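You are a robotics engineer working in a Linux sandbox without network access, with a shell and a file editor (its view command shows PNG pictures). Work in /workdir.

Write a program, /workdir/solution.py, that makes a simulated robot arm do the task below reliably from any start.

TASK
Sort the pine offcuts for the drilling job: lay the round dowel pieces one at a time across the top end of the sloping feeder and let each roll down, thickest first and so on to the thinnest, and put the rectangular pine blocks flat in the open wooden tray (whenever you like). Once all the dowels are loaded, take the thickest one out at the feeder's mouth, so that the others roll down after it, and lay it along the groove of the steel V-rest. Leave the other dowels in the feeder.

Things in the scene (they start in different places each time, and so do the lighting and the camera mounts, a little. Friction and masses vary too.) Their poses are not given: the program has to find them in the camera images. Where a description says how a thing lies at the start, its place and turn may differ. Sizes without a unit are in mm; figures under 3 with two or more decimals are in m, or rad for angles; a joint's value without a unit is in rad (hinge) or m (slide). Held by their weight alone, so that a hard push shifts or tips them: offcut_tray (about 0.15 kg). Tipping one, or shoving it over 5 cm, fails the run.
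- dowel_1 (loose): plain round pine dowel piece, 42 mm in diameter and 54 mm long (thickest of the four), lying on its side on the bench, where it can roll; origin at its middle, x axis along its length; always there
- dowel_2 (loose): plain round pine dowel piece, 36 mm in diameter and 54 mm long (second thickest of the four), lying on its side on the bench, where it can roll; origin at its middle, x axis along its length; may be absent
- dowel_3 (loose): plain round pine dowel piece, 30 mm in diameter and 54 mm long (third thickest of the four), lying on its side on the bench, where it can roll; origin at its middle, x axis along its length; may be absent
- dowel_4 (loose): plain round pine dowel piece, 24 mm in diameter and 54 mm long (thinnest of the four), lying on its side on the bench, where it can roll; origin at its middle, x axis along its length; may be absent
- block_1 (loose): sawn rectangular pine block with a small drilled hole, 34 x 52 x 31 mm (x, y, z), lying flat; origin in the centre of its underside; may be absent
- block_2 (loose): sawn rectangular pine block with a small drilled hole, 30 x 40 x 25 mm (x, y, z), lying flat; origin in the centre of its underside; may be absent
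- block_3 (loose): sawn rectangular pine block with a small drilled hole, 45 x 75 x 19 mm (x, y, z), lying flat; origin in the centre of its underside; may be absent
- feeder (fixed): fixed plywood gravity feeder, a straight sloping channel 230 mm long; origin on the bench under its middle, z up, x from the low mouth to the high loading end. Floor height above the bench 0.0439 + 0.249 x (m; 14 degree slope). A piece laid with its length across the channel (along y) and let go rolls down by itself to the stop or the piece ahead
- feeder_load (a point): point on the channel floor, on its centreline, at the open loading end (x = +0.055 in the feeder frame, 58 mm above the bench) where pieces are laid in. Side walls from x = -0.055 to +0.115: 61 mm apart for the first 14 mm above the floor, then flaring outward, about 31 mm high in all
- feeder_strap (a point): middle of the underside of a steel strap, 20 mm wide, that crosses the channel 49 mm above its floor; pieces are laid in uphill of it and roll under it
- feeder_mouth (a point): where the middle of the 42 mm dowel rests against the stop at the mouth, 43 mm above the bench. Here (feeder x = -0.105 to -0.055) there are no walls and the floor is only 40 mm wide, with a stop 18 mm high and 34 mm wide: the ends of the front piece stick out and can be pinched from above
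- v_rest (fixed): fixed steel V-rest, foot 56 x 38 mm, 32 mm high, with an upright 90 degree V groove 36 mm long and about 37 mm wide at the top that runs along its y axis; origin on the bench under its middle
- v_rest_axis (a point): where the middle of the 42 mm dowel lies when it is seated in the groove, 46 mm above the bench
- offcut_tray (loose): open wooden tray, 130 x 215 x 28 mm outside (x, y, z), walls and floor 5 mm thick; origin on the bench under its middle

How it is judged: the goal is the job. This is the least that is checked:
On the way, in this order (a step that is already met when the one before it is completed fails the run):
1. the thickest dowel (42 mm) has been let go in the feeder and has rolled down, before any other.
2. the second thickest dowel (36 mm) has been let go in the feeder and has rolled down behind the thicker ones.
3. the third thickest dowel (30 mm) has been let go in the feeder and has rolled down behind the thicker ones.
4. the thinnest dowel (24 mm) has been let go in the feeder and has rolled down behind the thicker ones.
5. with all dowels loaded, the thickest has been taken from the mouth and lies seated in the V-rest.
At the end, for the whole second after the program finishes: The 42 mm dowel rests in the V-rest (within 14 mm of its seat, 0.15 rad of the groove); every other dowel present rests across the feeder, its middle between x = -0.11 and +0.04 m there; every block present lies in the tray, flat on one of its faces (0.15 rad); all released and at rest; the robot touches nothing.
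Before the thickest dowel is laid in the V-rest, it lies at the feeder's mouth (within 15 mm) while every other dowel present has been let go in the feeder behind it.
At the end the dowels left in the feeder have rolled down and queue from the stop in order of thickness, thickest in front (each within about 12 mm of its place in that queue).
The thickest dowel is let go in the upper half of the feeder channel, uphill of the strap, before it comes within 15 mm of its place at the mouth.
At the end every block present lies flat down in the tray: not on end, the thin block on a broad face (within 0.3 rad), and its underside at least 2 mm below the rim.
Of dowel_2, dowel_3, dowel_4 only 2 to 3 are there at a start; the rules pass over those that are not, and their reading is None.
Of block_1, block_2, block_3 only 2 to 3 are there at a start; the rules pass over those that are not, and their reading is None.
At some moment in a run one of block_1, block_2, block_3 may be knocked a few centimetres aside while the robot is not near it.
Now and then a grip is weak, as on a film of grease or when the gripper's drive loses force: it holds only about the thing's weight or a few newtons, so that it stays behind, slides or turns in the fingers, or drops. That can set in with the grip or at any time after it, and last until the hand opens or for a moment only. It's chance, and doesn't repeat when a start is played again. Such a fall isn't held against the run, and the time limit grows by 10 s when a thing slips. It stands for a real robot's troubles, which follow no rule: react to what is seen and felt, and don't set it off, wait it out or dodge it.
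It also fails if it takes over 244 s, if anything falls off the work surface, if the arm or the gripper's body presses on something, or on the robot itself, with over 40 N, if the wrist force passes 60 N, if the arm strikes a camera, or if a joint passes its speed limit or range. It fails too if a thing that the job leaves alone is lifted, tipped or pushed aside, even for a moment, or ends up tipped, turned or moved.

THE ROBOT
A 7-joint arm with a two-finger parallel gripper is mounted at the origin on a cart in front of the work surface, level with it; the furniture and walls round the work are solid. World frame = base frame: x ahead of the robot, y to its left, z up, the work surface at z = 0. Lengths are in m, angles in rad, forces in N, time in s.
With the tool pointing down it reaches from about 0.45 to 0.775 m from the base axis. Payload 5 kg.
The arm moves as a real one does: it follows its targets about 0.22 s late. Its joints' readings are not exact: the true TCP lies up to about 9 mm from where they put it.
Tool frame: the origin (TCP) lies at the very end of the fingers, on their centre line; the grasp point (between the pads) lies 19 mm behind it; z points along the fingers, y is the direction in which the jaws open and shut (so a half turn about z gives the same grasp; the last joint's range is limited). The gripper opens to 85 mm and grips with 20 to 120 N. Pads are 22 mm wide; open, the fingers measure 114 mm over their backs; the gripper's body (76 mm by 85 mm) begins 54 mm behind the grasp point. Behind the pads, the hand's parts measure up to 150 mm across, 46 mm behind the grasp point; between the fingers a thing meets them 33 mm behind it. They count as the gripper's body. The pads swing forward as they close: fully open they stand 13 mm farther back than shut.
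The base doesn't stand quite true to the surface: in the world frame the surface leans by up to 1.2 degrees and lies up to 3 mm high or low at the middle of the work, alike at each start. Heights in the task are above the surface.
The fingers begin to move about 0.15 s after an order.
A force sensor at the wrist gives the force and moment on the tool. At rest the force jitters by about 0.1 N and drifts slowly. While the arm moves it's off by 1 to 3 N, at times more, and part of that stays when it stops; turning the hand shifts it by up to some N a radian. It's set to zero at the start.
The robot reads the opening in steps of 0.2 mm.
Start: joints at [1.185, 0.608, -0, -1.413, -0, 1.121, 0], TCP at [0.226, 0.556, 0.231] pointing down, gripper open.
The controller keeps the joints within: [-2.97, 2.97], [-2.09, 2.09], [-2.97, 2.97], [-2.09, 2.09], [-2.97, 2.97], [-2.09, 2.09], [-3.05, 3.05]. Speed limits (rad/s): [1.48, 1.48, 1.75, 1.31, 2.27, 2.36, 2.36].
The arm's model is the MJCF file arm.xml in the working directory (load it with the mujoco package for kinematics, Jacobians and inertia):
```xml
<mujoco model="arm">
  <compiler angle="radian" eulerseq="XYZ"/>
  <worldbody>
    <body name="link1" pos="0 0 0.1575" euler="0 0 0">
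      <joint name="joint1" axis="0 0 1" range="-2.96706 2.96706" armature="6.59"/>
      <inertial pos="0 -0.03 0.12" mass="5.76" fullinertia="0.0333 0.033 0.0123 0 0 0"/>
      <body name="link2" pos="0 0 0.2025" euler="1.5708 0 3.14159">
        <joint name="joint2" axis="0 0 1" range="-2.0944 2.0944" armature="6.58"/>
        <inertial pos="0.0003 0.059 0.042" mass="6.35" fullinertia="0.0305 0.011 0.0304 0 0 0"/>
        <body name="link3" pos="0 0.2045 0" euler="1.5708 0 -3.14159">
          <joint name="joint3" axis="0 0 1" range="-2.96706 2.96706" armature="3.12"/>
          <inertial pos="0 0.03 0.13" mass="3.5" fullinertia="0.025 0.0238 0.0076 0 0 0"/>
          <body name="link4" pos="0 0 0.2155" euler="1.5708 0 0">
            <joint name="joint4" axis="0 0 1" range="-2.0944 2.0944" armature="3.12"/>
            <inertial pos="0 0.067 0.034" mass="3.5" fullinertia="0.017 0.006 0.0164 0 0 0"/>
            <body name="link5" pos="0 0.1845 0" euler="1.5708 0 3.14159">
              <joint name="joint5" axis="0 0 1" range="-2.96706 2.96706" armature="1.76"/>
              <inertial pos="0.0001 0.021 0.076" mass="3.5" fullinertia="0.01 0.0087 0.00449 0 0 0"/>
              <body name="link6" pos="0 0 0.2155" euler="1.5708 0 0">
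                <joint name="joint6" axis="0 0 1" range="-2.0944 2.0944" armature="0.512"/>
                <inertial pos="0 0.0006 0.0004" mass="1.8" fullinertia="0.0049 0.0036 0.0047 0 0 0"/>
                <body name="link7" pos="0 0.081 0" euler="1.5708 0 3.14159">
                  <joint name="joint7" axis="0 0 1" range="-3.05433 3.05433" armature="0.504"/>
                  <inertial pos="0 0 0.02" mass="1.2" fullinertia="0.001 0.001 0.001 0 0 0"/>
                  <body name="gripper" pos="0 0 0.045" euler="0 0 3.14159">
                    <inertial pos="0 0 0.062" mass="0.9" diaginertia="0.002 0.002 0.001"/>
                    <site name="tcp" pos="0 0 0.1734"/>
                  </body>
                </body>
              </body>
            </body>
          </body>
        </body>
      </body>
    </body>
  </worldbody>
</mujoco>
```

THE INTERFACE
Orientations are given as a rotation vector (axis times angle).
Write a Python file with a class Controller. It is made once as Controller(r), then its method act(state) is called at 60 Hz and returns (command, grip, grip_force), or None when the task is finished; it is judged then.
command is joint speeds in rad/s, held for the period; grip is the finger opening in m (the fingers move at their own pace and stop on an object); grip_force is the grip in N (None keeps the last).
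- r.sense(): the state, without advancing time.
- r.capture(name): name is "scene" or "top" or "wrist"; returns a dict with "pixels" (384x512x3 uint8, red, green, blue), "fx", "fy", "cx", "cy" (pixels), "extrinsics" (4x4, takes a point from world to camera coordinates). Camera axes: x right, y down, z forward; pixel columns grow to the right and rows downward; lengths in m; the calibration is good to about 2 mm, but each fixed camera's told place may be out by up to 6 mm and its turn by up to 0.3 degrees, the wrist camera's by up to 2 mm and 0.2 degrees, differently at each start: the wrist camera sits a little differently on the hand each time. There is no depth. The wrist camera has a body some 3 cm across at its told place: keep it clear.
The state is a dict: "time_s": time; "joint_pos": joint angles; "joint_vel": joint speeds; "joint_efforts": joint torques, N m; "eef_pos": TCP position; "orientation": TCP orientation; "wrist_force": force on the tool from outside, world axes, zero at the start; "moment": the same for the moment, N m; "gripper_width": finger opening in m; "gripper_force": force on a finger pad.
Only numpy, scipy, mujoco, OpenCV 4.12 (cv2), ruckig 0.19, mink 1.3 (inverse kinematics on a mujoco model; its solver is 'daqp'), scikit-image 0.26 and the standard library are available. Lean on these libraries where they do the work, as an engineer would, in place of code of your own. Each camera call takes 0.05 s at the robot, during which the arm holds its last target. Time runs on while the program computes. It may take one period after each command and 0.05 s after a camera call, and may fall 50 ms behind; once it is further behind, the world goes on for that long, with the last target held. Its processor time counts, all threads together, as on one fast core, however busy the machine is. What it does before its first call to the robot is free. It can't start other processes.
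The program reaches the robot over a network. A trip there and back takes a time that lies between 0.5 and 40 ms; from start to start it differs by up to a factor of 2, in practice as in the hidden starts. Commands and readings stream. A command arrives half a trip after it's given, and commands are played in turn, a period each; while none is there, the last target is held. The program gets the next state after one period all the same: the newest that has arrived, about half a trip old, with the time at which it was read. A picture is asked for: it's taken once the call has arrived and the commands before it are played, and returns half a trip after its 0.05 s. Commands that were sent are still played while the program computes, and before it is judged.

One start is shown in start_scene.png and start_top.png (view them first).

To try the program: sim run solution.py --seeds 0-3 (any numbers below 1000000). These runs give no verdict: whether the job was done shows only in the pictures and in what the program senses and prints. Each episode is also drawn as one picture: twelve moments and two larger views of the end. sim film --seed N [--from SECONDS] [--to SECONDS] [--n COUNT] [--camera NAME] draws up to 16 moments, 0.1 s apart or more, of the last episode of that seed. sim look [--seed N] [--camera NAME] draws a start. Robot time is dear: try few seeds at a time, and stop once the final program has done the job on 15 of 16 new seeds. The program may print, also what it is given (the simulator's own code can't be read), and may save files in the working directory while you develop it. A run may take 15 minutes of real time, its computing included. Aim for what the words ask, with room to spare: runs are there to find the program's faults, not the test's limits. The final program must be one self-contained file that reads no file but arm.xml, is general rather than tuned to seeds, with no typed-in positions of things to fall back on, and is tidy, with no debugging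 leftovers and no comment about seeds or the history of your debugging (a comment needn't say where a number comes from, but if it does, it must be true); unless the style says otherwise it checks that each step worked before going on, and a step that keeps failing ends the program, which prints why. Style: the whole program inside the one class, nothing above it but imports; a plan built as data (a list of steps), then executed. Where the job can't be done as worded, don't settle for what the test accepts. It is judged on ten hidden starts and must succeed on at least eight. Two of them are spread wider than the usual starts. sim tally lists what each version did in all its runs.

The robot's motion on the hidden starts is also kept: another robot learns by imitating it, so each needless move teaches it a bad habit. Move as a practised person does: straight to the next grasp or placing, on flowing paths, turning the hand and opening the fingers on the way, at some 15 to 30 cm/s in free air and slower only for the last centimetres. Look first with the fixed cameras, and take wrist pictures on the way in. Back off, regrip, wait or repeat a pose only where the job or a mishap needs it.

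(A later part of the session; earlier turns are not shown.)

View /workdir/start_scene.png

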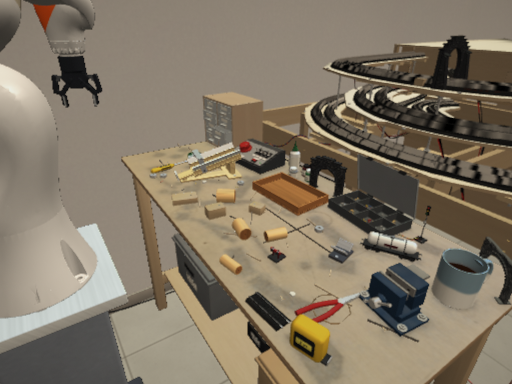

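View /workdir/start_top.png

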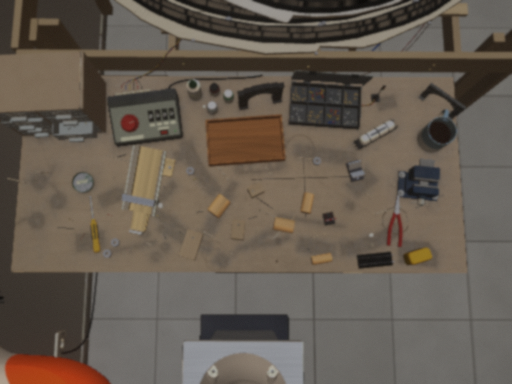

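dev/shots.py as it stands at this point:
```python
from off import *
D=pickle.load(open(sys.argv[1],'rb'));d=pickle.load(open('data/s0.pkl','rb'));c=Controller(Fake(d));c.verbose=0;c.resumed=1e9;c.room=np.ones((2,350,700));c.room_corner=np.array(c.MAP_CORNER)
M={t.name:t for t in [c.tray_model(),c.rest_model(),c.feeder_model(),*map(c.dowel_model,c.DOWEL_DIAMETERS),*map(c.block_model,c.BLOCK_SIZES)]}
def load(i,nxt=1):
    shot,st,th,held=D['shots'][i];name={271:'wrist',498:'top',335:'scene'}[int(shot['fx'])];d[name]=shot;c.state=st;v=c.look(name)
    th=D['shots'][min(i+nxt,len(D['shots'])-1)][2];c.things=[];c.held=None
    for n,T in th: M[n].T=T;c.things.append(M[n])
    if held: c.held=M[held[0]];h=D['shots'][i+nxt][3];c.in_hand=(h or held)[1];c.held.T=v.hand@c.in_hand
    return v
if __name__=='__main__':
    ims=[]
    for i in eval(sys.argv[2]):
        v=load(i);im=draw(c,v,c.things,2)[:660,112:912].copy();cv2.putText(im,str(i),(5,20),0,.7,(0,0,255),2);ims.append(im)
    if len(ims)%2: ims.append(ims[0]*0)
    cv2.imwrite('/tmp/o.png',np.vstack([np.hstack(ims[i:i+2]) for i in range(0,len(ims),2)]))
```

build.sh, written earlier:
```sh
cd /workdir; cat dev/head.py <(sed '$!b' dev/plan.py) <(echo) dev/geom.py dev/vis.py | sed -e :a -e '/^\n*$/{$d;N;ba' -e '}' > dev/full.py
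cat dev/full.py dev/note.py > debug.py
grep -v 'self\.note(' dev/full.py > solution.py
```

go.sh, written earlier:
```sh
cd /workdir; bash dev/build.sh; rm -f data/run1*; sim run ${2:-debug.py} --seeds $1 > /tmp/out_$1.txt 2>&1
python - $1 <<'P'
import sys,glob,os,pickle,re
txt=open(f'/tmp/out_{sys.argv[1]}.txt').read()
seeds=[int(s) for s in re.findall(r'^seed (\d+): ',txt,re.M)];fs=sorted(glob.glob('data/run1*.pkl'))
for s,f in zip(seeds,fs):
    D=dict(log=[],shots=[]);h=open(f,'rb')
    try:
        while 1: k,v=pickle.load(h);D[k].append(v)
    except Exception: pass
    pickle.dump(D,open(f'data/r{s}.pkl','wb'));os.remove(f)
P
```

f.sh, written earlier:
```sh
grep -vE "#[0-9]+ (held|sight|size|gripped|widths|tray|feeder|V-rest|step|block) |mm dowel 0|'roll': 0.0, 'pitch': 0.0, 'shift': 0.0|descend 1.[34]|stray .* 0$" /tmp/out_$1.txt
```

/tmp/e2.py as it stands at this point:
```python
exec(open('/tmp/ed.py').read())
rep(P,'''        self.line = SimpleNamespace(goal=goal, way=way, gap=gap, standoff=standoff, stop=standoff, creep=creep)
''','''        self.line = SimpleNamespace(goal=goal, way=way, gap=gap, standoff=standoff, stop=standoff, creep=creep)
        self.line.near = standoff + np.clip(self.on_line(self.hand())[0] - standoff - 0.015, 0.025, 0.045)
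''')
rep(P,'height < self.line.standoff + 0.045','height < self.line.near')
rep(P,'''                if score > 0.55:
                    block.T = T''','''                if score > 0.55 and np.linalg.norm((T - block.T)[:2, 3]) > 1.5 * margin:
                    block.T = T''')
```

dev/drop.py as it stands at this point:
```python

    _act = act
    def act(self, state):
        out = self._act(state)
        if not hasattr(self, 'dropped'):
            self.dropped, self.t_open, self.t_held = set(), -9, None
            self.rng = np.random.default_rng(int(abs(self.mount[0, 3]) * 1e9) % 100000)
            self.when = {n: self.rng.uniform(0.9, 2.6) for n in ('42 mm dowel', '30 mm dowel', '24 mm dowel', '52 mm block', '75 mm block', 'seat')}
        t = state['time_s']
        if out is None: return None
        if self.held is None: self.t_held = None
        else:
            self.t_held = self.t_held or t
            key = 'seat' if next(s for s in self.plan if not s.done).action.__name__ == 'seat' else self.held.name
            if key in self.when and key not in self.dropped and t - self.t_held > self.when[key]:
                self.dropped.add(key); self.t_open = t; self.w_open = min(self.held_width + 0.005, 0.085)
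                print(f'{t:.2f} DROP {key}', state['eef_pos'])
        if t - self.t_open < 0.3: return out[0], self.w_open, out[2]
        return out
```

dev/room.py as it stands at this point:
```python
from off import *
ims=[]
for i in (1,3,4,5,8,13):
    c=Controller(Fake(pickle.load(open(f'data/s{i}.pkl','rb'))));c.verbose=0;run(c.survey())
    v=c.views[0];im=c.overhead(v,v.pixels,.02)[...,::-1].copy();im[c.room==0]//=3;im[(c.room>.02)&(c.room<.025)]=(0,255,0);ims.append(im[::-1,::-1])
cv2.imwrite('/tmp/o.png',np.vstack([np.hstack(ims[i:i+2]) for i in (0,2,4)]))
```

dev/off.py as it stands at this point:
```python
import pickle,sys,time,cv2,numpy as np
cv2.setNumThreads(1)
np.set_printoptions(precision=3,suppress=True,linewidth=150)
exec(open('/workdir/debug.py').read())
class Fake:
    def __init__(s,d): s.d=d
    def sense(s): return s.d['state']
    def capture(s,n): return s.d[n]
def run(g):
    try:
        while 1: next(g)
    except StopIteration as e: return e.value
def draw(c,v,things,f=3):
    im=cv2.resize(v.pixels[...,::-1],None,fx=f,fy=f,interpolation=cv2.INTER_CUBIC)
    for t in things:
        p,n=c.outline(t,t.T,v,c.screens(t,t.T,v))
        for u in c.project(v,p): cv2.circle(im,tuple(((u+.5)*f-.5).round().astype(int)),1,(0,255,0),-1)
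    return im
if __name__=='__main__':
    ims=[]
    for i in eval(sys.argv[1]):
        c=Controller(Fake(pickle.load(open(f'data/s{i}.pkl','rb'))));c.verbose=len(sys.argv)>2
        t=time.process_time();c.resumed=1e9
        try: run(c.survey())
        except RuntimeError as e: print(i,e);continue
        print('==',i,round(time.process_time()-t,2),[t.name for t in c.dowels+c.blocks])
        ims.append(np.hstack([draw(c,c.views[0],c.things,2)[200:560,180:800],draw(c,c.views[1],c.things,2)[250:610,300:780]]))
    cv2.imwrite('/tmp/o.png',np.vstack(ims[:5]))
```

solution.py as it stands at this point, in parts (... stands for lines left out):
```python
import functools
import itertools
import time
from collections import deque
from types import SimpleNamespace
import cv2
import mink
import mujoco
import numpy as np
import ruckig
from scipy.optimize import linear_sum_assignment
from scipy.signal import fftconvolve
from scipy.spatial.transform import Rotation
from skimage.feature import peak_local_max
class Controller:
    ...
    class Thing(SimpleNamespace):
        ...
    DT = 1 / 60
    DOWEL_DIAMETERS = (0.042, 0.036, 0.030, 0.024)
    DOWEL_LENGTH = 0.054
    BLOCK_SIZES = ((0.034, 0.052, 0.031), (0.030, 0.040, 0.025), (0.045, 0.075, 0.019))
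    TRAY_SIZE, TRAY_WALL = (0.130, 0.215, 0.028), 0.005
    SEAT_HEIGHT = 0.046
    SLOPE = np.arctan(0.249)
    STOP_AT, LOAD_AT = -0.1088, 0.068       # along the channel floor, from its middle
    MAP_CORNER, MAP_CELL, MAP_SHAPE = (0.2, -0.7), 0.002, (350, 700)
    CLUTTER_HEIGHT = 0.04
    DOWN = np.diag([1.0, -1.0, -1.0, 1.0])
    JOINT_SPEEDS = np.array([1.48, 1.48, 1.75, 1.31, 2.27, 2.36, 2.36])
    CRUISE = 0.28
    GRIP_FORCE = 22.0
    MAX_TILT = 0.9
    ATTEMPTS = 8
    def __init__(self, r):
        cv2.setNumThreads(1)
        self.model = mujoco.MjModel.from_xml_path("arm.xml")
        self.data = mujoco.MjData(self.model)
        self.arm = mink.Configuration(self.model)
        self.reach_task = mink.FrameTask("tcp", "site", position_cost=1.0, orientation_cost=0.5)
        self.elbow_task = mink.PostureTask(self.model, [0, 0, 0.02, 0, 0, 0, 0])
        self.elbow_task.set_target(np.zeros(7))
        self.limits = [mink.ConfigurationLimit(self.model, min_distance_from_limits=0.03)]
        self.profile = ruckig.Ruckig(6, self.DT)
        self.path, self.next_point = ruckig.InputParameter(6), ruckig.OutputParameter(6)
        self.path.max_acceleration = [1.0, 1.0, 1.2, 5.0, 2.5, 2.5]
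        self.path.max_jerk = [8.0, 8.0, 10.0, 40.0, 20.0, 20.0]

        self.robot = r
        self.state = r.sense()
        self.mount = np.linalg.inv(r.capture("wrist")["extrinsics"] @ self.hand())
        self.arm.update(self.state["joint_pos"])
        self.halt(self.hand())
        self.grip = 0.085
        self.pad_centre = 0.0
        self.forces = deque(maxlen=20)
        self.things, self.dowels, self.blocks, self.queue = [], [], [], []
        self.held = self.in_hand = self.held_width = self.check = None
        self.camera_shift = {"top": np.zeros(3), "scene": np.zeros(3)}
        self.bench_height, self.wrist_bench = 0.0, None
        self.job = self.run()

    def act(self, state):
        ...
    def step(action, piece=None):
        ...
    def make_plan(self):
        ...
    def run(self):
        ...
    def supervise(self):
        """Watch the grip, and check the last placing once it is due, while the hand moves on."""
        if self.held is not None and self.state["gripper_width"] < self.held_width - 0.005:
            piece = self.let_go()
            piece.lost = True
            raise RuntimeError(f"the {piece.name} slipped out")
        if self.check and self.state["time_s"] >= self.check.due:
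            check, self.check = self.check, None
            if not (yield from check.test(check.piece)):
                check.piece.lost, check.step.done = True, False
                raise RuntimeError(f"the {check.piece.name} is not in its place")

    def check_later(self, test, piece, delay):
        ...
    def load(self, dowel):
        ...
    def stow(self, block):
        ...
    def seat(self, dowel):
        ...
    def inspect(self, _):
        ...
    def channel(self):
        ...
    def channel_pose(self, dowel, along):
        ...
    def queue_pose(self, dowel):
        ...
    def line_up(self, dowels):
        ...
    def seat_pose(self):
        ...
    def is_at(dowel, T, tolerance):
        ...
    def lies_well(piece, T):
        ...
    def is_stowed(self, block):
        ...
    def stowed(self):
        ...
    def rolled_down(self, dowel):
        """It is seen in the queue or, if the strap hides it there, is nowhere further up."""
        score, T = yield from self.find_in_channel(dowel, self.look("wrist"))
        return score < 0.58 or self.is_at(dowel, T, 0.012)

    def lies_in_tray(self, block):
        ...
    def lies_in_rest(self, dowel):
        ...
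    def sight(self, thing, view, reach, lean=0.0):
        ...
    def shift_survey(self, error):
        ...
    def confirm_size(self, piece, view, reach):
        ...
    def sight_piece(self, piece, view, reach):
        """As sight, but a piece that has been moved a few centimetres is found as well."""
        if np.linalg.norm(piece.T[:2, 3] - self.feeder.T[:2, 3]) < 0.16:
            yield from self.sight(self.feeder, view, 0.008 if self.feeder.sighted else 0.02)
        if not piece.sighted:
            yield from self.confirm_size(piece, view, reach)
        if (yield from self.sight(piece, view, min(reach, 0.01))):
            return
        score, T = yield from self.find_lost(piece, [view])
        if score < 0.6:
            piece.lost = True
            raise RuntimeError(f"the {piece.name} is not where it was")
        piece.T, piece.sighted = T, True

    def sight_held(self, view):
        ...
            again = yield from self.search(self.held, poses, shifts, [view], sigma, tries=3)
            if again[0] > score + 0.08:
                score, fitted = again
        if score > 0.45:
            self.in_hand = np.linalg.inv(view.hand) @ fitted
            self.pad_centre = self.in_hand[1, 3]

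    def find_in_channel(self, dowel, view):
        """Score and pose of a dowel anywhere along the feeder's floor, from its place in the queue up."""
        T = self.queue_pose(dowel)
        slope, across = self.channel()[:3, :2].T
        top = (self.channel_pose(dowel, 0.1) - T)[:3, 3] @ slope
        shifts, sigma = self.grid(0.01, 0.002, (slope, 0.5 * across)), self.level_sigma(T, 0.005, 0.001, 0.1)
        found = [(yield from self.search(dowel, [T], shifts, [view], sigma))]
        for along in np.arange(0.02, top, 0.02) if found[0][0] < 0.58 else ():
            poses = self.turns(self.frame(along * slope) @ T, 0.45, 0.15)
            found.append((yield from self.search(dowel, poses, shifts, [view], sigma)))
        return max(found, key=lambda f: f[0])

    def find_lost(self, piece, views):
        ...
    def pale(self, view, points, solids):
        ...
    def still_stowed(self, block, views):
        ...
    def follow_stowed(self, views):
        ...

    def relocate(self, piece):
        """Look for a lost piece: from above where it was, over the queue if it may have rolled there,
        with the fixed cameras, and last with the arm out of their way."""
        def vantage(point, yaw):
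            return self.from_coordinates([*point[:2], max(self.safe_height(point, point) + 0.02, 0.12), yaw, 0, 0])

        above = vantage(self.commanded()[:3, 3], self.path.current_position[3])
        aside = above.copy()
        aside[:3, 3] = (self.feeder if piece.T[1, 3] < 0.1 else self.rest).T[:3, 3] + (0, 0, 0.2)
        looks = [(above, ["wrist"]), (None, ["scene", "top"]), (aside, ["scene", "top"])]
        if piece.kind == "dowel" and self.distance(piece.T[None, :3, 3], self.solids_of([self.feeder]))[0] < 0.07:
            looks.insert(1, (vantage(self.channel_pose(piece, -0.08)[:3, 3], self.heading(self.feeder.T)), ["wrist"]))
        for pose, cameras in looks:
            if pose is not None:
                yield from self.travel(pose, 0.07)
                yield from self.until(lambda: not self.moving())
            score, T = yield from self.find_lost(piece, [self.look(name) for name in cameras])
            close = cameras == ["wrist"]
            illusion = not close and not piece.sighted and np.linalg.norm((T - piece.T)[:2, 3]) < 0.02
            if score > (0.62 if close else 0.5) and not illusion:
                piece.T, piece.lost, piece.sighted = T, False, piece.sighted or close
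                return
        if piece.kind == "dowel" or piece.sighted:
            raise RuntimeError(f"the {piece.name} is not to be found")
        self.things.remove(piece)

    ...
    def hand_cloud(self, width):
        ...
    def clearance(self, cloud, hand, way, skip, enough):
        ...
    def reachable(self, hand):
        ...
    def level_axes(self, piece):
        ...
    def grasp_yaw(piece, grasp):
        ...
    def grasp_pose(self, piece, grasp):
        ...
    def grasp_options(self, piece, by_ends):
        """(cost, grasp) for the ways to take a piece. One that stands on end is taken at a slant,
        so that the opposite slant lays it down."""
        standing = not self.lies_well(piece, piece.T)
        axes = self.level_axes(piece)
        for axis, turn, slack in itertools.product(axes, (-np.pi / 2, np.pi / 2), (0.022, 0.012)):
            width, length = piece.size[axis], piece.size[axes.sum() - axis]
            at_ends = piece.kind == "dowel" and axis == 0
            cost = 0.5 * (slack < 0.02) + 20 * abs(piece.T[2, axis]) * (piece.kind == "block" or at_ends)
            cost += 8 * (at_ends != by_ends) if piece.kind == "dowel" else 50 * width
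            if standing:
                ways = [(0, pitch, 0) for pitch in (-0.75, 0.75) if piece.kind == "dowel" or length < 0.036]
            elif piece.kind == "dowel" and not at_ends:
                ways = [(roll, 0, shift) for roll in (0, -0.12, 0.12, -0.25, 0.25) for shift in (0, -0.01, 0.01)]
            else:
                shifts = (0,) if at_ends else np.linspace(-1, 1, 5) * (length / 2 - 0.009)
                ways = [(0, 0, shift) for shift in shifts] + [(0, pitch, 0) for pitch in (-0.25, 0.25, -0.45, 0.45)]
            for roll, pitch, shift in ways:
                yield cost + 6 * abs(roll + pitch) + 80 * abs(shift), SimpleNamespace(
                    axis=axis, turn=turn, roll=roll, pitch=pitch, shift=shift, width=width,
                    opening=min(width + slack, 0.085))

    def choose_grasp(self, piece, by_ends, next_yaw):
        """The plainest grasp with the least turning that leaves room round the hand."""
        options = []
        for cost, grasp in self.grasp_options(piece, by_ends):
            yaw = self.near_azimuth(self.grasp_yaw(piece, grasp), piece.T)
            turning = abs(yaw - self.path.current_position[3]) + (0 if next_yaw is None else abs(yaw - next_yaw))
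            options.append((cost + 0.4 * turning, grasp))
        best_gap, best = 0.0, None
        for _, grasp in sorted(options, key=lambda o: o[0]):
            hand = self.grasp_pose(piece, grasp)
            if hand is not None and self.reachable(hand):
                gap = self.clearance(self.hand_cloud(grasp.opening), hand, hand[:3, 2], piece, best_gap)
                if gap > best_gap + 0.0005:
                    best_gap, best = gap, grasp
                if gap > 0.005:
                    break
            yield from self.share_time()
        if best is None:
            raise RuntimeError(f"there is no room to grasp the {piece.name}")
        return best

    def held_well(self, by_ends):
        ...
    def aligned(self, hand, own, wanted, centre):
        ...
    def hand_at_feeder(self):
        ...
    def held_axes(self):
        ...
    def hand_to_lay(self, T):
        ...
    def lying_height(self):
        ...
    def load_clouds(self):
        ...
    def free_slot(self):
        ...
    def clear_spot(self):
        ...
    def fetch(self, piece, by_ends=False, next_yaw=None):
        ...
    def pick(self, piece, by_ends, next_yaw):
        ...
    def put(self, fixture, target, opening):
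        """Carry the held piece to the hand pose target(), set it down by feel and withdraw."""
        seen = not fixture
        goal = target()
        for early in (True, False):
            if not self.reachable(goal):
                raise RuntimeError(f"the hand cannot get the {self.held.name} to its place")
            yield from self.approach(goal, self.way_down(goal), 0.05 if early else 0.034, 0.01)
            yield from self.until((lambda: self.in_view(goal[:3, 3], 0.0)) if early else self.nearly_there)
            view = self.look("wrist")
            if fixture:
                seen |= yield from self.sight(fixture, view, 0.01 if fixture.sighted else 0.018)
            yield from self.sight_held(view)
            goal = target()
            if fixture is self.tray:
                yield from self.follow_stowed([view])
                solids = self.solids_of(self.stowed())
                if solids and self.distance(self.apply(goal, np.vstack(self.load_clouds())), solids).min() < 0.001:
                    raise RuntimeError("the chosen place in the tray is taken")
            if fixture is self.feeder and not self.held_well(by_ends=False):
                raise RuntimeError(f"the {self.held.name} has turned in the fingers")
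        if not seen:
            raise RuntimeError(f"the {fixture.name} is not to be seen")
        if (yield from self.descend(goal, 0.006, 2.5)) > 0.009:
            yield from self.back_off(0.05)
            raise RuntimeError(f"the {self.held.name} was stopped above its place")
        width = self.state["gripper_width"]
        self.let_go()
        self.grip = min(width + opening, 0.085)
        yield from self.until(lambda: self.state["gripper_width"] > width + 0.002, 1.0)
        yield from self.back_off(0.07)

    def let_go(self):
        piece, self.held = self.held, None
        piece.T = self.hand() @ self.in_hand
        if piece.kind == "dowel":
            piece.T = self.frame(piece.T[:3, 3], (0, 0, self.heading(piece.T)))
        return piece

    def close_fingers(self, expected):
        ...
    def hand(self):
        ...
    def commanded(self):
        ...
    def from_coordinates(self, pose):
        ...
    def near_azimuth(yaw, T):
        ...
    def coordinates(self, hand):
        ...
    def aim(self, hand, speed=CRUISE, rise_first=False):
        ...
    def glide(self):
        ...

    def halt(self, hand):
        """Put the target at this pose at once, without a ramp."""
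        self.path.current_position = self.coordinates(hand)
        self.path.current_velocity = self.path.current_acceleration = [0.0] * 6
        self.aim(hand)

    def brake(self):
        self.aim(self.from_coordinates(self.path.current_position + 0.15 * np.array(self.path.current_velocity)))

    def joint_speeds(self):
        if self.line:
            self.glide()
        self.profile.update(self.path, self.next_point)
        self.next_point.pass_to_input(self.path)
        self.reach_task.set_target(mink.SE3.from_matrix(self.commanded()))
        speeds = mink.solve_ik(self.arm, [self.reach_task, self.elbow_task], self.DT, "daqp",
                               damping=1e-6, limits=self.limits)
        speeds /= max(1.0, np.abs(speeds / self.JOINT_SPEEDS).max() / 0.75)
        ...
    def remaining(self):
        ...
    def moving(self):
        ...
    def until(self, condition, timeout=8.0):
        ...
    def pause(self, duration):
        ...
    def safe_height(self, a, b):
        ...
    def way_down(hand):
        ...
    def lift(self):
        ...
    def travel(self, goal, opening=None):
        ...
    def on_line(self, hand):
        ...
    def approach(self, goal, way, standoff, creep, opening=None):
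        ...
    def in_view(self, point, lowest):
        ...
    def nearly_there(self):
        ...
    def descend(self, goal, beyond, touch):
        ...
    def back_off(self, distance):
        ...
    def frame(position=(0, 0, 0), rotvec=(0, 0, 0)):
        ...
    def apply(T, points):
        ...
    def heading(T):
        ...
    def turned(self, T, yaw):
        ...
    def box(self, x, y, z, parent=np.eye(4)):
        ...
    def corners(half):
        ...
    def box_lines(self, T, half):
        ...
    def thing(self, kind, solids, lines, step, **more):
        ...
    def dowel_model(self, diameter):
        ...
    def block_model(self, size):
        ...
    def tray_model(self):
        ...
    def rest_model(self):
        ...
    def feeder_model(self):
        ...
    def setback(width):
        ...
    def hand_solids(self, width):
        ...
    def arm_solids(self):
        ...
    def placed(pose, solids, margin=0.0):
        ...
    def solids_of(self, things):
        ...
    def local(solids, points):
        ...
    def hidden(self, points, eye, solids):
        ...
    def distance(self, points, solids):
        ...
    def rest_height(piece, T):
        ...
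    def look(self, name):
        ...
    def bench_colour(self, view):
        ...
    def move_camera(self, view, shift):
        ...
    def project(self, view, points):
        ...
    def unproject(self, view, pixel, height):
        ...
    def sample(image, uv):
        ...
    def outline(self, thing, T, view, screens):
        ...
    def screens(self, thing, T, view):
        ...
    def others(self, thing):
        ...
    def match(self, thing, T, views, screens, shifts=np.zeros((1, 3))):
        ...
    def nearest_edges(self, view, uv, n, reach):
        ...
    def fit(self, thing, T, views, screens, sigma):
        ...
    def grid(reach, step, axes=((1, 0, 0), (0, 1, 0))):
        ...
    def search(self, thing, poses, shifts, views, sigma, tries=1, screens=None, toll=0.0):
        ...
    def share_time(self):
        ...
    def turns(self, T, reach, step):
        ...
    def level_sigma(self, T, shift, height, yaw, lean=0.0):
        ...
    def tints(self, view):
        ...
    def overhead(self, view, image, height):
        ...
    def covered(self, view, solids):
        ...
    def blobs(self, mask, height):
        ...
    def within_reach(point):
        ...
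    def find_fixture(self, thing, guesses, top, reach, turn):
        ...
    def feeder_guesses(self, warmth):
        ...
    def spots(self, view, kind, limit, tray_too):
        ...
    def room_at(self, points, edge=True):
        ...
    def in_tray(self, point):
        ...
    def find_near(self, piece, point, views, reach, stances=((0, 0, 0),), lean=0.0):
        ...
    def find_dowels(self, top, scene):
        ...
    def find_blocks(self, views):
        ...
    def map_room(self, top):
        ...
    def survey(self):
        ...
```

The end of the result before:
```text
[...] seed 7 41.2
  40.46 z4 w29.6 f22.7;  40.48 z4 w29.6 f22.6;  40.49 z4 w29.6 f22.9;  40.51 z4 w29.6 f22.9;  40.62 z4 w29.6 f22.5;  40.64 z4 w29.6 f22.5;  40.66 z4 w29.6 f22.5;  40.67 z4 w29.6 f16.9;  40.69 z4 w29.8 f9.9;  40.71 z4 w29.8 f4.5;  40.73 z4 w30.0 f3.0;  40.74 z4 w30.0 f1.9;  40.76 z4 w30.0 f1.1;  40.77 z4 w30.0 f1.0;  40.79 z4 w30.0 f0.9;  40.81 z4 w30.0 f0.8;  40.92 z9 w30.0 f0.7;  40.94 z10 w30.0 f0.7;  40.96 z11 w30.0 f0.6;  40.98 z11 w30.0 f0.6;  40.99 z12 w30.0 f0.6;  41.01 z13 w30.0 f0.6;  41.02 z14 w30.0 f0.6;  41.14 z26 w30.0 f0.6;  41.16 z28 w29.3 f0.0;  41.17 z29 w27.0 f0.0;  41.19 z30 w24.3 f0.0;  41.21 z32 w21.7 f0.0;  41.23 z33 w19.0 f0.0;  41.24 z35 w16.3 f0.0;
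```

```bash
cd /workdir && cat > /tmp/e3.py <<'E'
exec(open('/tmp/ed.py').read())
rep(P,'''        if self.held is not None and self.state["gripper_width"] < self.held_width - 0.005:
            piece = self.let_go()
''','''        slack = 0.005 if self.state["gripper_force"] > 0.1 else 0.0015
        if self.held is not None and self.state["gripper_width"] < self.held_width - slack:
            piece = self.let_go(0.008)
''')
rep(P,'''        width = self.state["gripper_width"]
        self.let_go()
        self.grip = min(width + opening, 0.085)
        yield from self.until(lambda: self.state["gripper_width"] > width + 0.002, 1.0)
''','''        self.let_go(opening)
        yield from self.until(lambda: self.state["gripper_width"] > self.held_width + 0.002, 1.0)
''')
rep(P,'''    def let_go(self):
        piece, self.held = self.held, None
''','''    def let_go(self, opening):
        piece, self.held = self.held, None
        self.grip = min(self.held_width + opening, 0.085)
''')
rep(P,'''    def brake(self):
        self.aim(self.from_coordinates(self.path.current_position + 0.15 * np.array(self.path.current_velocity)))
''','''    def brake(self):
        """Come to a stop; at once if the hand is on its way down to something."""
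        if self.line and self.line.gap is not None and self.on_line(self.hand())[0] < self.line.standoff + 0.01:
            self.halt(self.hand())
        else:
            self.aim(self.from_coordinates(self.path.current_position + 0.15 * np.array(self.path.current_velocity)))
''')
cut(P,'    def find_in_channel','    def pale','''    def find_in_channel(self, dowel, view, skew):
        """Score and pose of a dowel in its place in the queue or, askew by up to this angle, further up."""
        T = self.queue_pose(dowel)
        slope, across, normal = self.channel()[:3, :3].T
        top = (self.channel_pose(dowel, 0.1) - T)[:3, 3] @ slope
        shifts = self.grid(0.01, 0.002, (slope, max(0.5, skew / 1.5) * across))
        found = [(yield from self.search(dowel, [T], shifts, [view], self.level_sigma(T, 0.005, 0.001, 0.1)))]
        for along in np.arange(0.02, top, 0.02) if found[0][0] < 0.58 else ():
            poses = [self.frame(T[:3, 3] + along * slope + 0.003 * abs(np.sin(2 * angle)) * normal, angle * normal)
                     @ self.frame(rotvec=(0, 0, self.heading(T))) for angle in np.arange(-skew, skew + 0.01, 0.15)]
            found.append((yield from self.search(dowel, poses, shifts, [view],
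                                                 self.level_sigma(T, 0.005, 0.003 * skew, 0.1, 0.1 * skew))))
        return max(found, key=lambda f: f[0])

    def find_lost(self, piece, views):
        """The best match for a piece that may have gone anywhere and have any side up."""
        best = 0.0, piece.T
        solids = self.solids_of(self.others(piece))

        def consider(search, handicap=0.0):
            nonlocal best
            score, T = yield from search
            core = self.apply(T, np.vstack([np.diag(piece.size), -np.diag(piece.size)]) / 4)
            if score - handicap > best[0] and self.distance(core, solids).min() > 0:
                best = score - handicap, T

        hints = [(p, 0.024) for view in views for p in self.spots(view, piece.kind, 3, True)]
        hints.sort(key=lambda hint: np.linalg.norm(hint[0] - piece.T[:3, 3]))
        hints.insert(min(len(hints), 1), (piece.T[:3, 3], 0.06))
        if piece.kind == "dowel" and self.near_feeder(piece):
            yield from consider(self.find_in_channel(piece, views[-1], 1.5))
        tumbled = [(0, np.pi / 2, 0)] + [(np.pi / 2, 0, 0)] * (piece.kind == "block")
        for stances, (point, reach) in itertools.product(([(0, 0, 0)], tumbled), hints):
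            if best[0] > 0.72:
                return best
            yield from consider(self.find_near(piece, point, views, reach, stances))
        if piece.kind == "dowel":
            if self.queue:
                T = self.frame(0.028 * self.channel()[:3, 2]) @ self.channel_pose(piece, -0.05)
                shifts = self.grid(0.05, 0.002, self.channel()[:3, ::2].T * [[1], [0.2]])
                yield from consider(self.search(piece, self.turns(T, 0.3, 0.1), shifts, views,
                                                self.level_sigma(T, 0.005, 0.003, 0.1, 0.1), tries=2), 0.1)
            T = self.seat_pose()
            yield from consider(self.search(piece, [T], self.grid(0.012, 0.002), views,
                                            self.level_sigma(T, 0.005, 0.002, 0.1, 0.05)))
        leaning = [(0, 0.3, 0), (0, 0.6, 0)] + [(0.3, 0, 0), (0.6, 0, 0)] * (piece.kind == "block")
        for point in (best[1][:3, 3], hints[0][0]):
            if best[0] < 0.72 and self.distance(point[None], solids)[0] < piece.radius:
                yield from consider(self.find_near(piece, point, views, 0.018, leaning, lean=0.15), 0.05)
        return best

    def near_feeder(self, piece):
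        return self.distance(piece.T[None, :3, 3], self.solids_of([self.feeder]))[0] < 0.09

''')
rep(P,'self.find_in_channel(dowel, self.look("wrist"))','self.find_in_channel(dowel, self.look("wrist"), 0.45)')
rep(P,'self.distance(piece.T[None, :3, 3], self.solids_of([self.feeder]))[0] < 0.07:','self.near_feeder(piece):')
rep(P,'above = vantage(self.commanded()[:3, 3], self.path','above = vantage(piece.T[:3, 3], self.path')
rep(P,'''        if best is None:
            raise''','''        if best is None:
            piece.lost = True
            raise''')
rep(P,'''            else:
                shifts = (0,) if at_ends else np.linspace(-1, 1, 5) * (length / 2 - 0.009)
                ways = [(0, 0, shift) for shift in shifts] + [(0, pitch, 0) for pitch in (-0.25, 0.25, -0.45, 0.45)]
''','''            else:
                shifts = (0,) if at_ends else np.linspace(-1, 1, 5) * (length / 2 - 0.009)
                ways = [(0, 0, shift) for shift in shifts] + [(0, pitch, 0) for pitch in (-0.25, 0.25, -0.45, 0.45)]
                if abs(piece.T[2, axis]) > 0.12:
                    roll = np.arcsin(piece.T[2, axis]) * -np.sign(turn)
                    ways = [(roll, pitch, shift) for _, pitch, shift in ways] + ways
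''')
rep(P,'''            cost = 0.5 * (slack < 0.02) + 20 * abs(piece.T[2, axis]) * (piece.kind == "block" or at_ends)
''','''            cost = 0.5 * (slack < 0.02)
''')
rep(P,'''                yield cost + 6 * abs(roll + pitch) + 80 * abs(shift), SimpleNamespace(''','''                askew = abs(piece.T[2, axis] + np.sin(roll) * np.sign(turn)) * (piece.kind == "block" or at_ends)
                yield cost + 6 * (abs(roll) + abs(pitch)) + 80 * abs(shift) + 20 * askew, SimpleNamespace(''')
rep('dev/drop.py','t - self.t_open < 0.3','t - self.t_open < 0.13')
E
python /tmp/e3.py; bash dev/build.sh; cat > dev/rl.py <<'E'
from shots import *
c.verbose=1;c.feeder=M['feeder'];c.tray=M['tray'];c.rest=M['V-rest'];c.room_corner=np.zeros(2)
n=sys.argv[3];ims=[]
for i in eval(sys.argv[2]):
    v=load(i,0);p=M[n];p.lost=True
    c.queue=[t for t in c.things if t.kind=='dowel' and t is not p and c.distance(t.T[None,:3,3],c.solids_of([c.feeder]))[0]<t.size[1]/2+.003]
    t=time.process_time();s,T=run(c.find_lost(p,[v]));print(i,round(time.process_time()-t,2),s,T[:3,3],T[2,:3],c.is_at(c.Thing(T=T),c.queue_pose(p),.012) if p.kind=='dowel' else '')
    p.T=T;p.lost=False;c.path.current_position=c.coordinates(v.hand)
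    try: g=run(c.choose_grasp(p,False,None));h=c.grasp_pose(p,g);print('closing.axis',h[:3,1]@T[:3,g.axis])
    except RuntimeError as e: print(e)
    ims.append(draw(c,v,c.things,2)[:660,112:912])
cv2.imwrite('/tmp/o.png',np.hstack(ims))
E
export OMP_NUM_THREADS=1 OPENBLAS_NUM_THREADS=1; python dev/rl.py data/r10.pkl 18, "30 mm dowel";python dev/rl.py data/r9.pkl 25,26 "24 mm dowel";python dev/rl.py data/r8.pkl 6,7 "42 mm dowel"
python - <<'E'
exec(open('/workdir/debug.py').read())
c=Controller.__new__(Controller)
for turn in (-np.pi/2,np.pi/2):
    T=c.frame(rotvec=(0,-.3,0)); roll=np.arcsin(T[2,0])*-np.sign(turn); h=c.from_coordinates([0,0,0,turn,roll,0]); print(h[:3,1]@T[:3,0])
E
```

View /tmp/o.png

```text
18 0.52 0.7004152186869775 [0.499 0.321 0.047] [-0.  0.  1.] True
30.58 #0 grasp None 0.0
there is no room to grasp the 30 mm dowel
25 0.26 0.5720392099390285 [0.529 0.24  0.061] [-0.  0.  1.] True
36.24 #0 grasp None 0.0
there is no room to grasp the 24 mm dowel
26 0.57 0.6169164655812369 [0.527 0.239 0.06 ] [-0. -0.  1.] True
38.02 #1 grasp None 0.0
there is no room to grasp the 24 mm dowel
6 0.47 0.496857272824353 [0.621 0.283 0.091] [-0.131 -0.002  0.991] False
8.54 #0 grasp {'axis': 1.0, 'turn': -1.571, 'roll': 0.0, 'pitch': 0.0, 'shift': 0.0, 'width': 0.042, 'opening': 0.064} 0.0071
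closing.axis -0.9999975268114983
7 0.35 0.6657251600851827 [0.541 0.279 0.078] [0.142 0.121 0.982] False
10.41 #1 grasp None 0.0
there is no room to grasp the 42 mm dowel
-1.0
1.0
```

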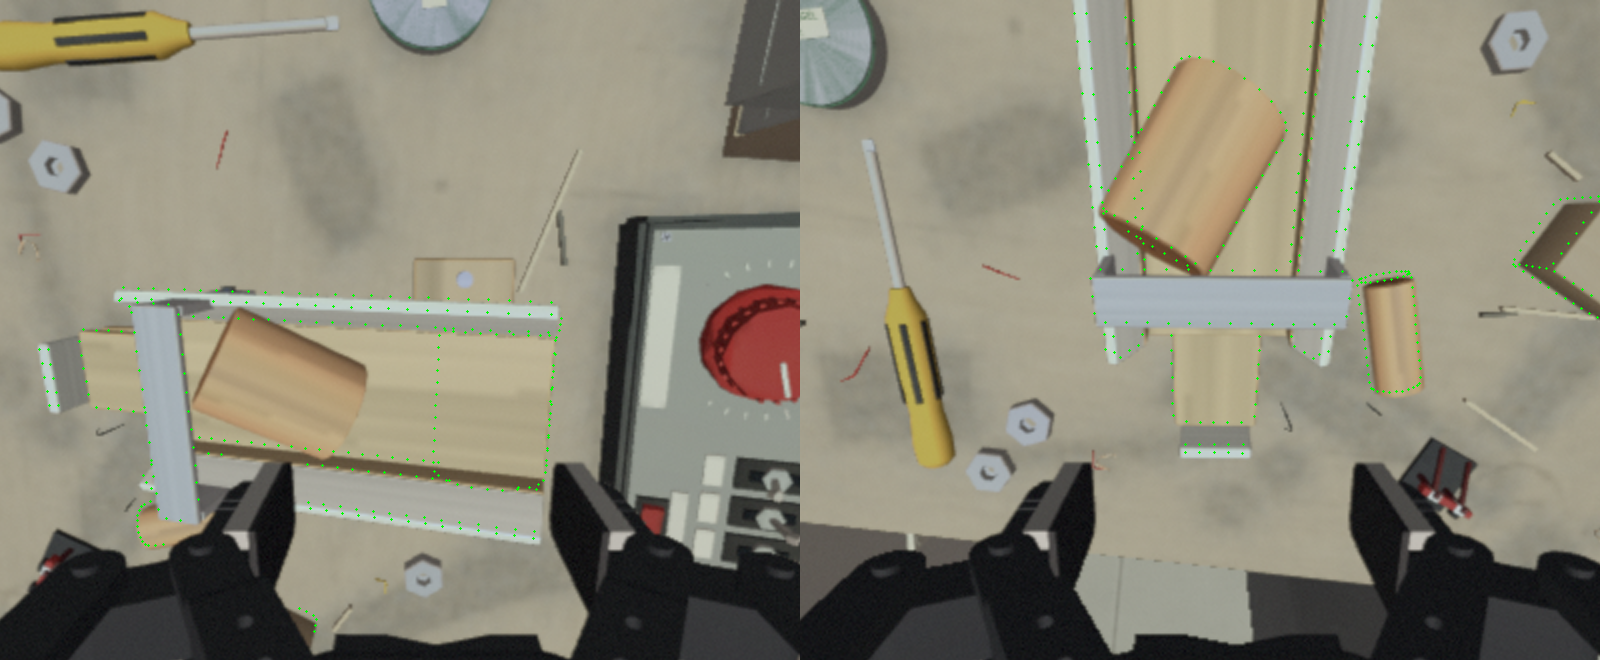

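```bash
cd /workdir && cat > /tmp/e4.py <<'E'
exec(open('/tmp/ed.py').read())
rep(P,'''    def find_in_channel(''','''    def body_tints(self, dowel, T, view):
        """Red over green and red over blue where a dowel at T would show its side."""
        sight = view.eye - T[:3, 3]
        across = np.cross(T[:3, 0], sight)
        points = T[:3, 3] + self.grid(1, 0.5, (0.02 * T[:3, 0], 0.3 * dowel.size[1] * across / np.linalg.norm(across)))
        points += 0.4 * dowel.size[1] * sight / np.linalg.norm(sight)
        uv = self.project(view, points)[None]
        seen = (self.sample(view.clear, uv)[0] > 0.99) & ~self.hidden(points, view.eye, self.screens(dowel, T, view))
        colours = np.log(self.sample(view.pixels, uv)[0, seen] + 8.0)
        return colours[:, :1] - colours[:, 1:]

    def appraised(self, piece, view, score, T):
        """A match for a dowel counts for more, or less, by whether it has the dowels' colour."""
        if piece.kind == "dowel" and view.name == "wrist" and self.dowel_tint is not None:
            alike = (np.abs(self.body_tints(piece, T, view) - self.dowel_tint) < (0.05, 0.12)).all(1)
            score += 0.3 * (alike.sum() / (len(alike) + 1) - 0.6)
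        return score, T

    def find_in_channel(''')
rep(P,'''        if (yield from self.sight(piece, view, min(reach, 0.01))):
            return
''','''        if (yield from self.sight(piece, view, min(reach, 0.01))):
            if piece.kind == "dowel" and len(tints := self.body_tints(piece, piece.T, view)) > 10:
                self.dowel_tint = np.median(tints, axis=0)
            return
''')
rep(H,'self.bench_height, self.wrist_bench = 0.0, None','self.bench_height, self.wrist_bench, self.dowel_tint = 0.0, None, None')
cut(P,'        found = [(yield from self.search(dowel, [T], shifts, [view], self.level','    def find_lost','''        found = yield from self.search(dowel, [T], shifts, [view], self.level_sigma(T, 0.005, 0.001, 0.1))
        found = [self.appraised(dowel, view, *found)]
        sigma = self.level_sigma(T, 0.005, 0.003 * skew, 0.1, 0.1 * skew)
        for along in np.arange(0.02, top, 0.02) if found[0][0] < 0.58 else ():
            poses = [self.frame(T[:3, 3] + along * slope + 0.003 * abs(np.sin(2 * angle)) * normal, angle * normal)
                     @ self.frame(rotvec=(0, 0, self.heading(T))) for angle in np.arange(-skew, skew + 0.01, 0.15)]
            found.append(self.appraised(dowel, view, *(yield from self.search(dowel, poses, shifts, [view], sigma))))
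        return max(found, key=lambda f: f[0])

''')
rep(P,'            score, T = yield from search\n','            score, T = self.appraised(piece, views[-1], *(yield from search))\n')
rep(P,'            yield from consider(self.find_in_channel(piece, views[-1], 1.5))','            best = yield from self.find_in_channel(piece, views[-1], 1.5)')
rep('dev/rl.py',"n=sys.argv[3];ims=[]","n=sys.argv[3];ims=[];v=load(3);c.dowel_tint=np.median(c.body_tints(M['42 mm dowel'],M['42 mm dowel'].T,v),0);print(c.dowel_tint)")
E
python /tmp/e4.py; bash dev/build.sh; export OMP_NUM_THREADS=1 OPENBLAS_NUM_THREADS=1; python dev/rl.py data/r10.pkl 18, "30 mm dowel";python dev/rl.py data/r9.pkl 25,26 "24 mm dowel";python dev/rl.py data/r8.pkl 6,7 "42 mm dowel"
cat > dev/rr.py <<'E'
from shots import *
import re
c.feeder=M['feeder'];c.tray=M['tray'];c.room_corner=np.zeros(2)
txt=open(sys.argv[2]).read().split(f'seed {sys.argv[3]}:')[1].split('\nseed')[0]
v=load(3);c.dowel_tint=np.median(c.body_tints(M['42 mm dowel'],M['42 mm dowel'].T,v),0);print(c.dowel_tint)
for i in map(int,re.findall(r'#(\d+) rolled',txt)):
    v=load(i,0);c.queue=[t for t in c.things if t.kind=='dowel' and c.distance(t.T[None,:3,3],c.solids_of([c.feeder]))[0]<t.size[1]/2+.003];p=c.queue[-1]
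    s,T=run(c.find_in_channel(p,v,.45));tt=c.body_tints(p,T,v);print(i,p.name,round(s,2),(T-p.T)[:3,3],len(tt),np.median(tt,0)-c.dowel_tint,tt.std(0))
E
for s in 4 5 6 7; do python dev/rr.py data/r$s.pkl /tmp/out_4-7.txt $s 2>&1 | grep -v -i warn; done
```

```text
[nan nan]
18 0.71 0.5204931609678125 [0.499 0.321 0.047] [-0.  0.  1.] True
30.58 #1 grasp None 0.0
there is no room to grasp the 30 mm dowel
[0.149 0.341]
25 0.2 0.6807533102578258 [0.529 0.24  0.061] [-0.  0.  1.] True
36.24 #1 grasp None 0.0
there is no room to grasp the 24 mm dowel
26 0.03 0.7253780040427754 [0.527 0.239 0.06 ] [-0. -0.  1.] True
38.02 #2 grasp None 0.0
there is no room to grasp the 24 mm dowel
[0.11  0.336]
6 0.82 0.5121491199472301 [0.543 0.276 0.075] [-0.184  0.153  0.971] False
8.54 #1 grasp None 0.0
there is no room to grasp the 42 mm dowel
7 0.47 0.7164943908544135 [0.541 0.279 0.078] [0.142 0.121 0.982] False
10.41 #2 grasp None 0.0
there is no room to grasp the 42 mm dowel
[0.122 0.311]
6 42 mm dowel 0.8 [ 0.    -0.001  0.   ] 24 [0.01  0.039] [0.03  0.063]
11 36 mm dowel 0.82 [-0.001 -0.     0.   ] 10 [0.005 0.001] [0.003 0.005]
16 24 mm dowel 0.87 [-0.002 -0.001  0.   ] 25 [0.008 0.009] [0.014 0.034]
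[0.094 0.265]
6 42 mm dowel 0.81 [-0.001 -0.001 -0.   ] 25 [-0.002 -0.004] [0.023 0.058]
11 30 mm dowel 0.83 [-0.    -0.001  0.   ] 10 [-0.007 -0.021] [0.003 0.004]
16 24 mm dowel 0.8 [-0.001 -0.001 -0.   ] 20 [-0.002  0.005] [0.02  0.057]
[0.141 0.327]
6 42 mm dowel 0.89 [-0.001 -0.    -0.   ] 25 [-0.005 -0.001] [0.018 0.04 ]
11 36 mm dowel 0.81 [-0. -0.  0.] 10 [-0.012 -0.024] [0.003 0.005]
16 30 mm dowel 0.8 [-0.001 -0.001 -0.   ] 25 [-0.004 -0.005] [0.008 0.021]
21 24 mm dowel 0.68 [-0.002 -0.001 -0.   ] 25 [0.006 0.006] [0.017 0.034]
[0.144 0.372]
6 42 mm dowel 0.89 [-0.001 -0.003 -0.001] 25 [ 0.    -0.004] [0.017 0.039]
11 36 mm dowel 0.76 [-0.001 -0.     0.   ] 15 [-0.008 -0.02 ] [0.003 0.01 ]
16 30 mm dowel 0.76 [-0.002 -0.001 -0.   ] 15 [-0.005 -0.02 ] [0.006 0.015]
numpy/_core/fromnumeric.py:3860: RuntimeWarning: Mean of empty slice.
  return _methods._mean(a, axis=axis, dtype=dtype,
numpy/_core/_methods.py:136: RuntimeWarning: invalid value encountered in divide
  ret = um.true_divide(
```

```bash
cd /workdir && cat > /tmp/e5.py <<'E'
exec(open('/tmp/ed.py').read())
rep(P,'''        """It is seen in the queue or, if the strap hides it there, is nowhere further up."""
''','')
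rep(P,'return score < 0.58 or self.is_at(dowel, T, 0.012)','return score > 0.45 and self.is_at(dowel, T, 0.012)')
rep('dev/drop.py',"('42 mm dowel', '30 mm dowel', '24 mm dowel',","('36 mm dowel', '24 mm dowel', '40 mm block',")
rep('dev/drop.py',"0.9, 2.6","0.6, 2.4")
E
python /tmp/e5.py; bash dev/go.sh 11-13 debug_drop.py; bash dev/f.sh 11-13
```

```text
seed 11: ran (53.48 s, 1.97 s of it while the program computed)
  peaks (forces smoothed over 0.04 s; joint_speed as a share of its limit): {'wrist_N': 47.88, 'joint_speed': 0.67}
  printed:
    8.91 #5 descend 1.2607 2.6662
    10.43 #6 rolled 0.5749 [ 0.176 -0.04   0.047]
    10.4 s, load: the 42 mm dowel is not in its place
    12.03 #7 relocate ['wrist'] 0.9168 [0.389 0.257 0.042] [-0.  0.  1.]
    17.06 DROP 36 mm dowel [0.539 0.225 0.092]
    17.39 #11 descend 7.2538 40.9431
    18.68 #12 rolled 0.7659 [-0.003 -0.004 -0.001]
    22.02 DROP 24 mm dowel [0.502 0.181 0.129]
    22.4 s, load: the 24 mm dowel slipped out
    23.29 #17 relocate ['wrist'] 0.7239 [0.458 0.242 0.051] [-0.  0.  1.]
    29.42 DROP 52 mm block [ 0.678 -0.08   0.036]
    29.75 #21 descend 7.4827 31.2919
    31.97 #23 wide 0.4014 [ 0.579 -0.15   0.01 ]
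    32.0 s, stow: the 40 mm block is not where it was
    33.12 #24 relocate ['wrist'] 0.5257 [ 0.573 -0.074  0.012] [-1.  0.  0.]
    33.12 #26 relocate ['scene', 'top'] 0.5918 [ 0.576 -0.076  0.01 ] [0. 0. 1.]
    37.44 DROP 40 mm block [ 0.725 -0.079  0.07 ]
    37.56 #32 stray wrist 1
    37.8 s, stow: the 40 mm block slipped out
    38.71 #33 relocate ['wrist'] 0.8535 [ 0.742 -0.094  0.02 ] [-0.  0.  1.]
    44.93 DROP seat [ 0.476 -0.131  0.1  ]
    45.3 s, seat: the 42 mm dowel slipped out
    46.23 #37 relocate ['wrist'] 0.913 [ 0.494 -0.116  0.019] [0. 0. 1.]
    50.78 #41 descend 2.5043 4.0298
    51.88 #44 front 0.5365 [ 0.001 -0.009  0.   ]
    Done
seed 12: stopped at 50.73 s: the force at the wrist passed 60 N (50.73 s, 1.96 s of it while the program computed)
  peaks (forces smoothed over 0.04 s; joint_speed as a share of its limit): {'wrist_N': 61.68, 'joint_speed': 0.75}
  printed:
    9.69 #5 descend -0.1907 6.589
    10.97 #6 rolled 0.8694 [-0.001 -0.001 -0.   ]
    15.72 DROP 36 mm dowel [0.544 0.092 0.132]
    16.1 s, load: the 36 mm dowel slipped out
    17.23 #10 relocate ['wrist'] 0.8712 [0.636 0.17  0.021] [0. 0. 1.]
    17.23 #10 grasp {'axis': 1.0, 'turn': 1.571, 'roll': -0.12, 'pitch': 0.0, 'shift': -0.01, 'width': 0.036, 'opening': 0.058} 0.006
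    18.46 #11 grasp {'axis': 1.0, 'turn': 1.571, 'roll': -0.12, 'pitch': 0.0, 'shift': -0.01, 'width': 0.036, 'opening': 0.058} 0.0047
    23.71 #14 descend 0.5256 12.8691
    24.99 #15 rolled 0.6473 [ 0.    -0.004  0.   ]
    31.56 #19 descend -0.1582 6.8049
    32.84 #20 rolled 0.7329 [-0.001 -0.001  0.   ]
    36.48 DROP 24 mm dowel [0.59  0.265 0.108]
    36.8 s, load: the 24 mm dowel slipped out
    37.97 #25 relocate ['wrist'] 0.5909 [0.541 0.276 0.062] [-0.  0.  1.]
    39.85 #26 relocate ['wrist'] 0.7891 [0.542 0.276 0.063] [-0. -0.  1.]
    43.70 DROP 75 mm block [0.539 0.017 0.075]
    44.0 s, stow: the 75 mm block slipped out
    45.10 #30 relocate ['wrist'] 0.6154 [0.566 0.029 0.023] [0.005 0.333 0.943]
    45.10 #32 relocate ['scene', 'top'] 0.6293 [0.566 0.033 0.018] [0.011 0.34  0.94 ]
    50.66 #36 descend 19.117 10.1702
seed 13: ran (94.29 s, 2.29 s of it while the program computed)
  peaks (forces smoothed over 0.04 s; joint_speed as a share of its limit): {'wrist_N': 28.01, 'joint_speed': 0.69}
  printed:
    9.87 #5 descend -0.3845 6.4816
    11.33 #6 rolled 0.4099 [-0.002 -0.006 -0.001]
    11.3 s, load: the 42 mm dowel is not in its place
    12.42 #7 relocate ['wrist'] 0.8953 [0.414 0.271 0.045] [-0.  0.  1.]
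    15.98 DROP 36 mm dowel [0.446 0.192 0.115]
    16.4 s, load: the 36 mm dowel slipped out
    17.45 #11 relocate ['wrist'] 0.7994 [0.459 0.16  0.017] [-0. -0.  1.]
    22.73 #15 descend 0.0101 12.172
    24.02 #16 rolled 0.7745 [-0.001 -0.    -0.   ]
    30.77 #20 descend -0.3326 9.8004
    32.06 #21 rolled 0.808 [-0.001 -0.001 -0.   ]
    35.7 s, load: the 24 mm dowel slipped out
    36.44 #24 relocate ['wrist'] 0.912 [ 0.593 -0.315  0.016] [-0.  0.  1.]
    40.04 DROP 24 mm dowel [ 0.574 -0.059  0.132]
    40.4 s, load: the 24 mm dowel slipped out
    41.76 #27 relocate ['wrist'] 0.8715 [0.541 0.046 0.015] [ 0. -0.  1.]
    41.76 #27 grasp {'axis': 1.0, 'turn': 1.571, 'roll': 0.0, 'pitch': 0.0, 'shift': -0.01, 'width': 0.024, 'opening': 0.036} 0.0012
    42.30 #28 grasp {'axis': 1.0, 'turn': 1.571, 'roll': 0.0, 'pitch': 0.0, 'shift': -0.01, 'width': 0.024, 'opening': 0.036} 0.0011
    46.98 #31 descend 0.3207 10.0022
    48.34 #32 rolled 0.5611 [-0.002 -0.004 -0.   ]
    49.09 #33 wide 0.497 [0.6   0.07  0.028]
    49.1 s, stow: the 52 mm block is not where it was
    50.41 #34 relocate ['wrist'] 0.5375 [0.592 0.069 0.027] [-0.371  0.026  0.928]
    50.41 #36 relocate ['scene', 'top'] 0.6608 [0.511 0.113 0.018] [ 0. -0.  1.]
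    53.87 DROP 52 mm block [0.513 0.117 0.059]
    54.2 s, stow: the 52 mm block slipped out
    55.25 #39 relocate ['wrist'] 0.8032 [0.544 0.093 0.017] [ 0. -0.  1.]
    59.83 #43 descend -0.9729 2.5674
    64.54 DROP 40 mm block [ 0.403 -0.257  0.041]
    64.9 s, stow: the 40 mm block slipped out
    66.09 #49 relocate ['wrist'] 0.7435 [ 0.438 -0.243  0.012] [0. 0. 1.]
    71.84 #55 descend -1.3805 6.7014
    76.82 DROP seat [0.411 0.252 0.122]
    77.2 s, seat: the 42 mm dowel slipped out
    78.53 #59 relocate ['wrist'] 0.9396 [0.439 0.193 0.024] [0. 0. 1.]
    84.67 #63 descend -2.9232 4.2118
    91.69 #67 descend 0.9427 7.0292
    92.79 #70 front 0.5714 [ 0.002 -0.006 -0.   ]
    Done
seed 11 drawn, picture: /workdir/pics/film_35_11.png
seed 12 drawn, picture: /workdir/pics/film_35_12.png
seed 13 drawn, picture: /workdir/pics/film_35_13.png
3 run
```

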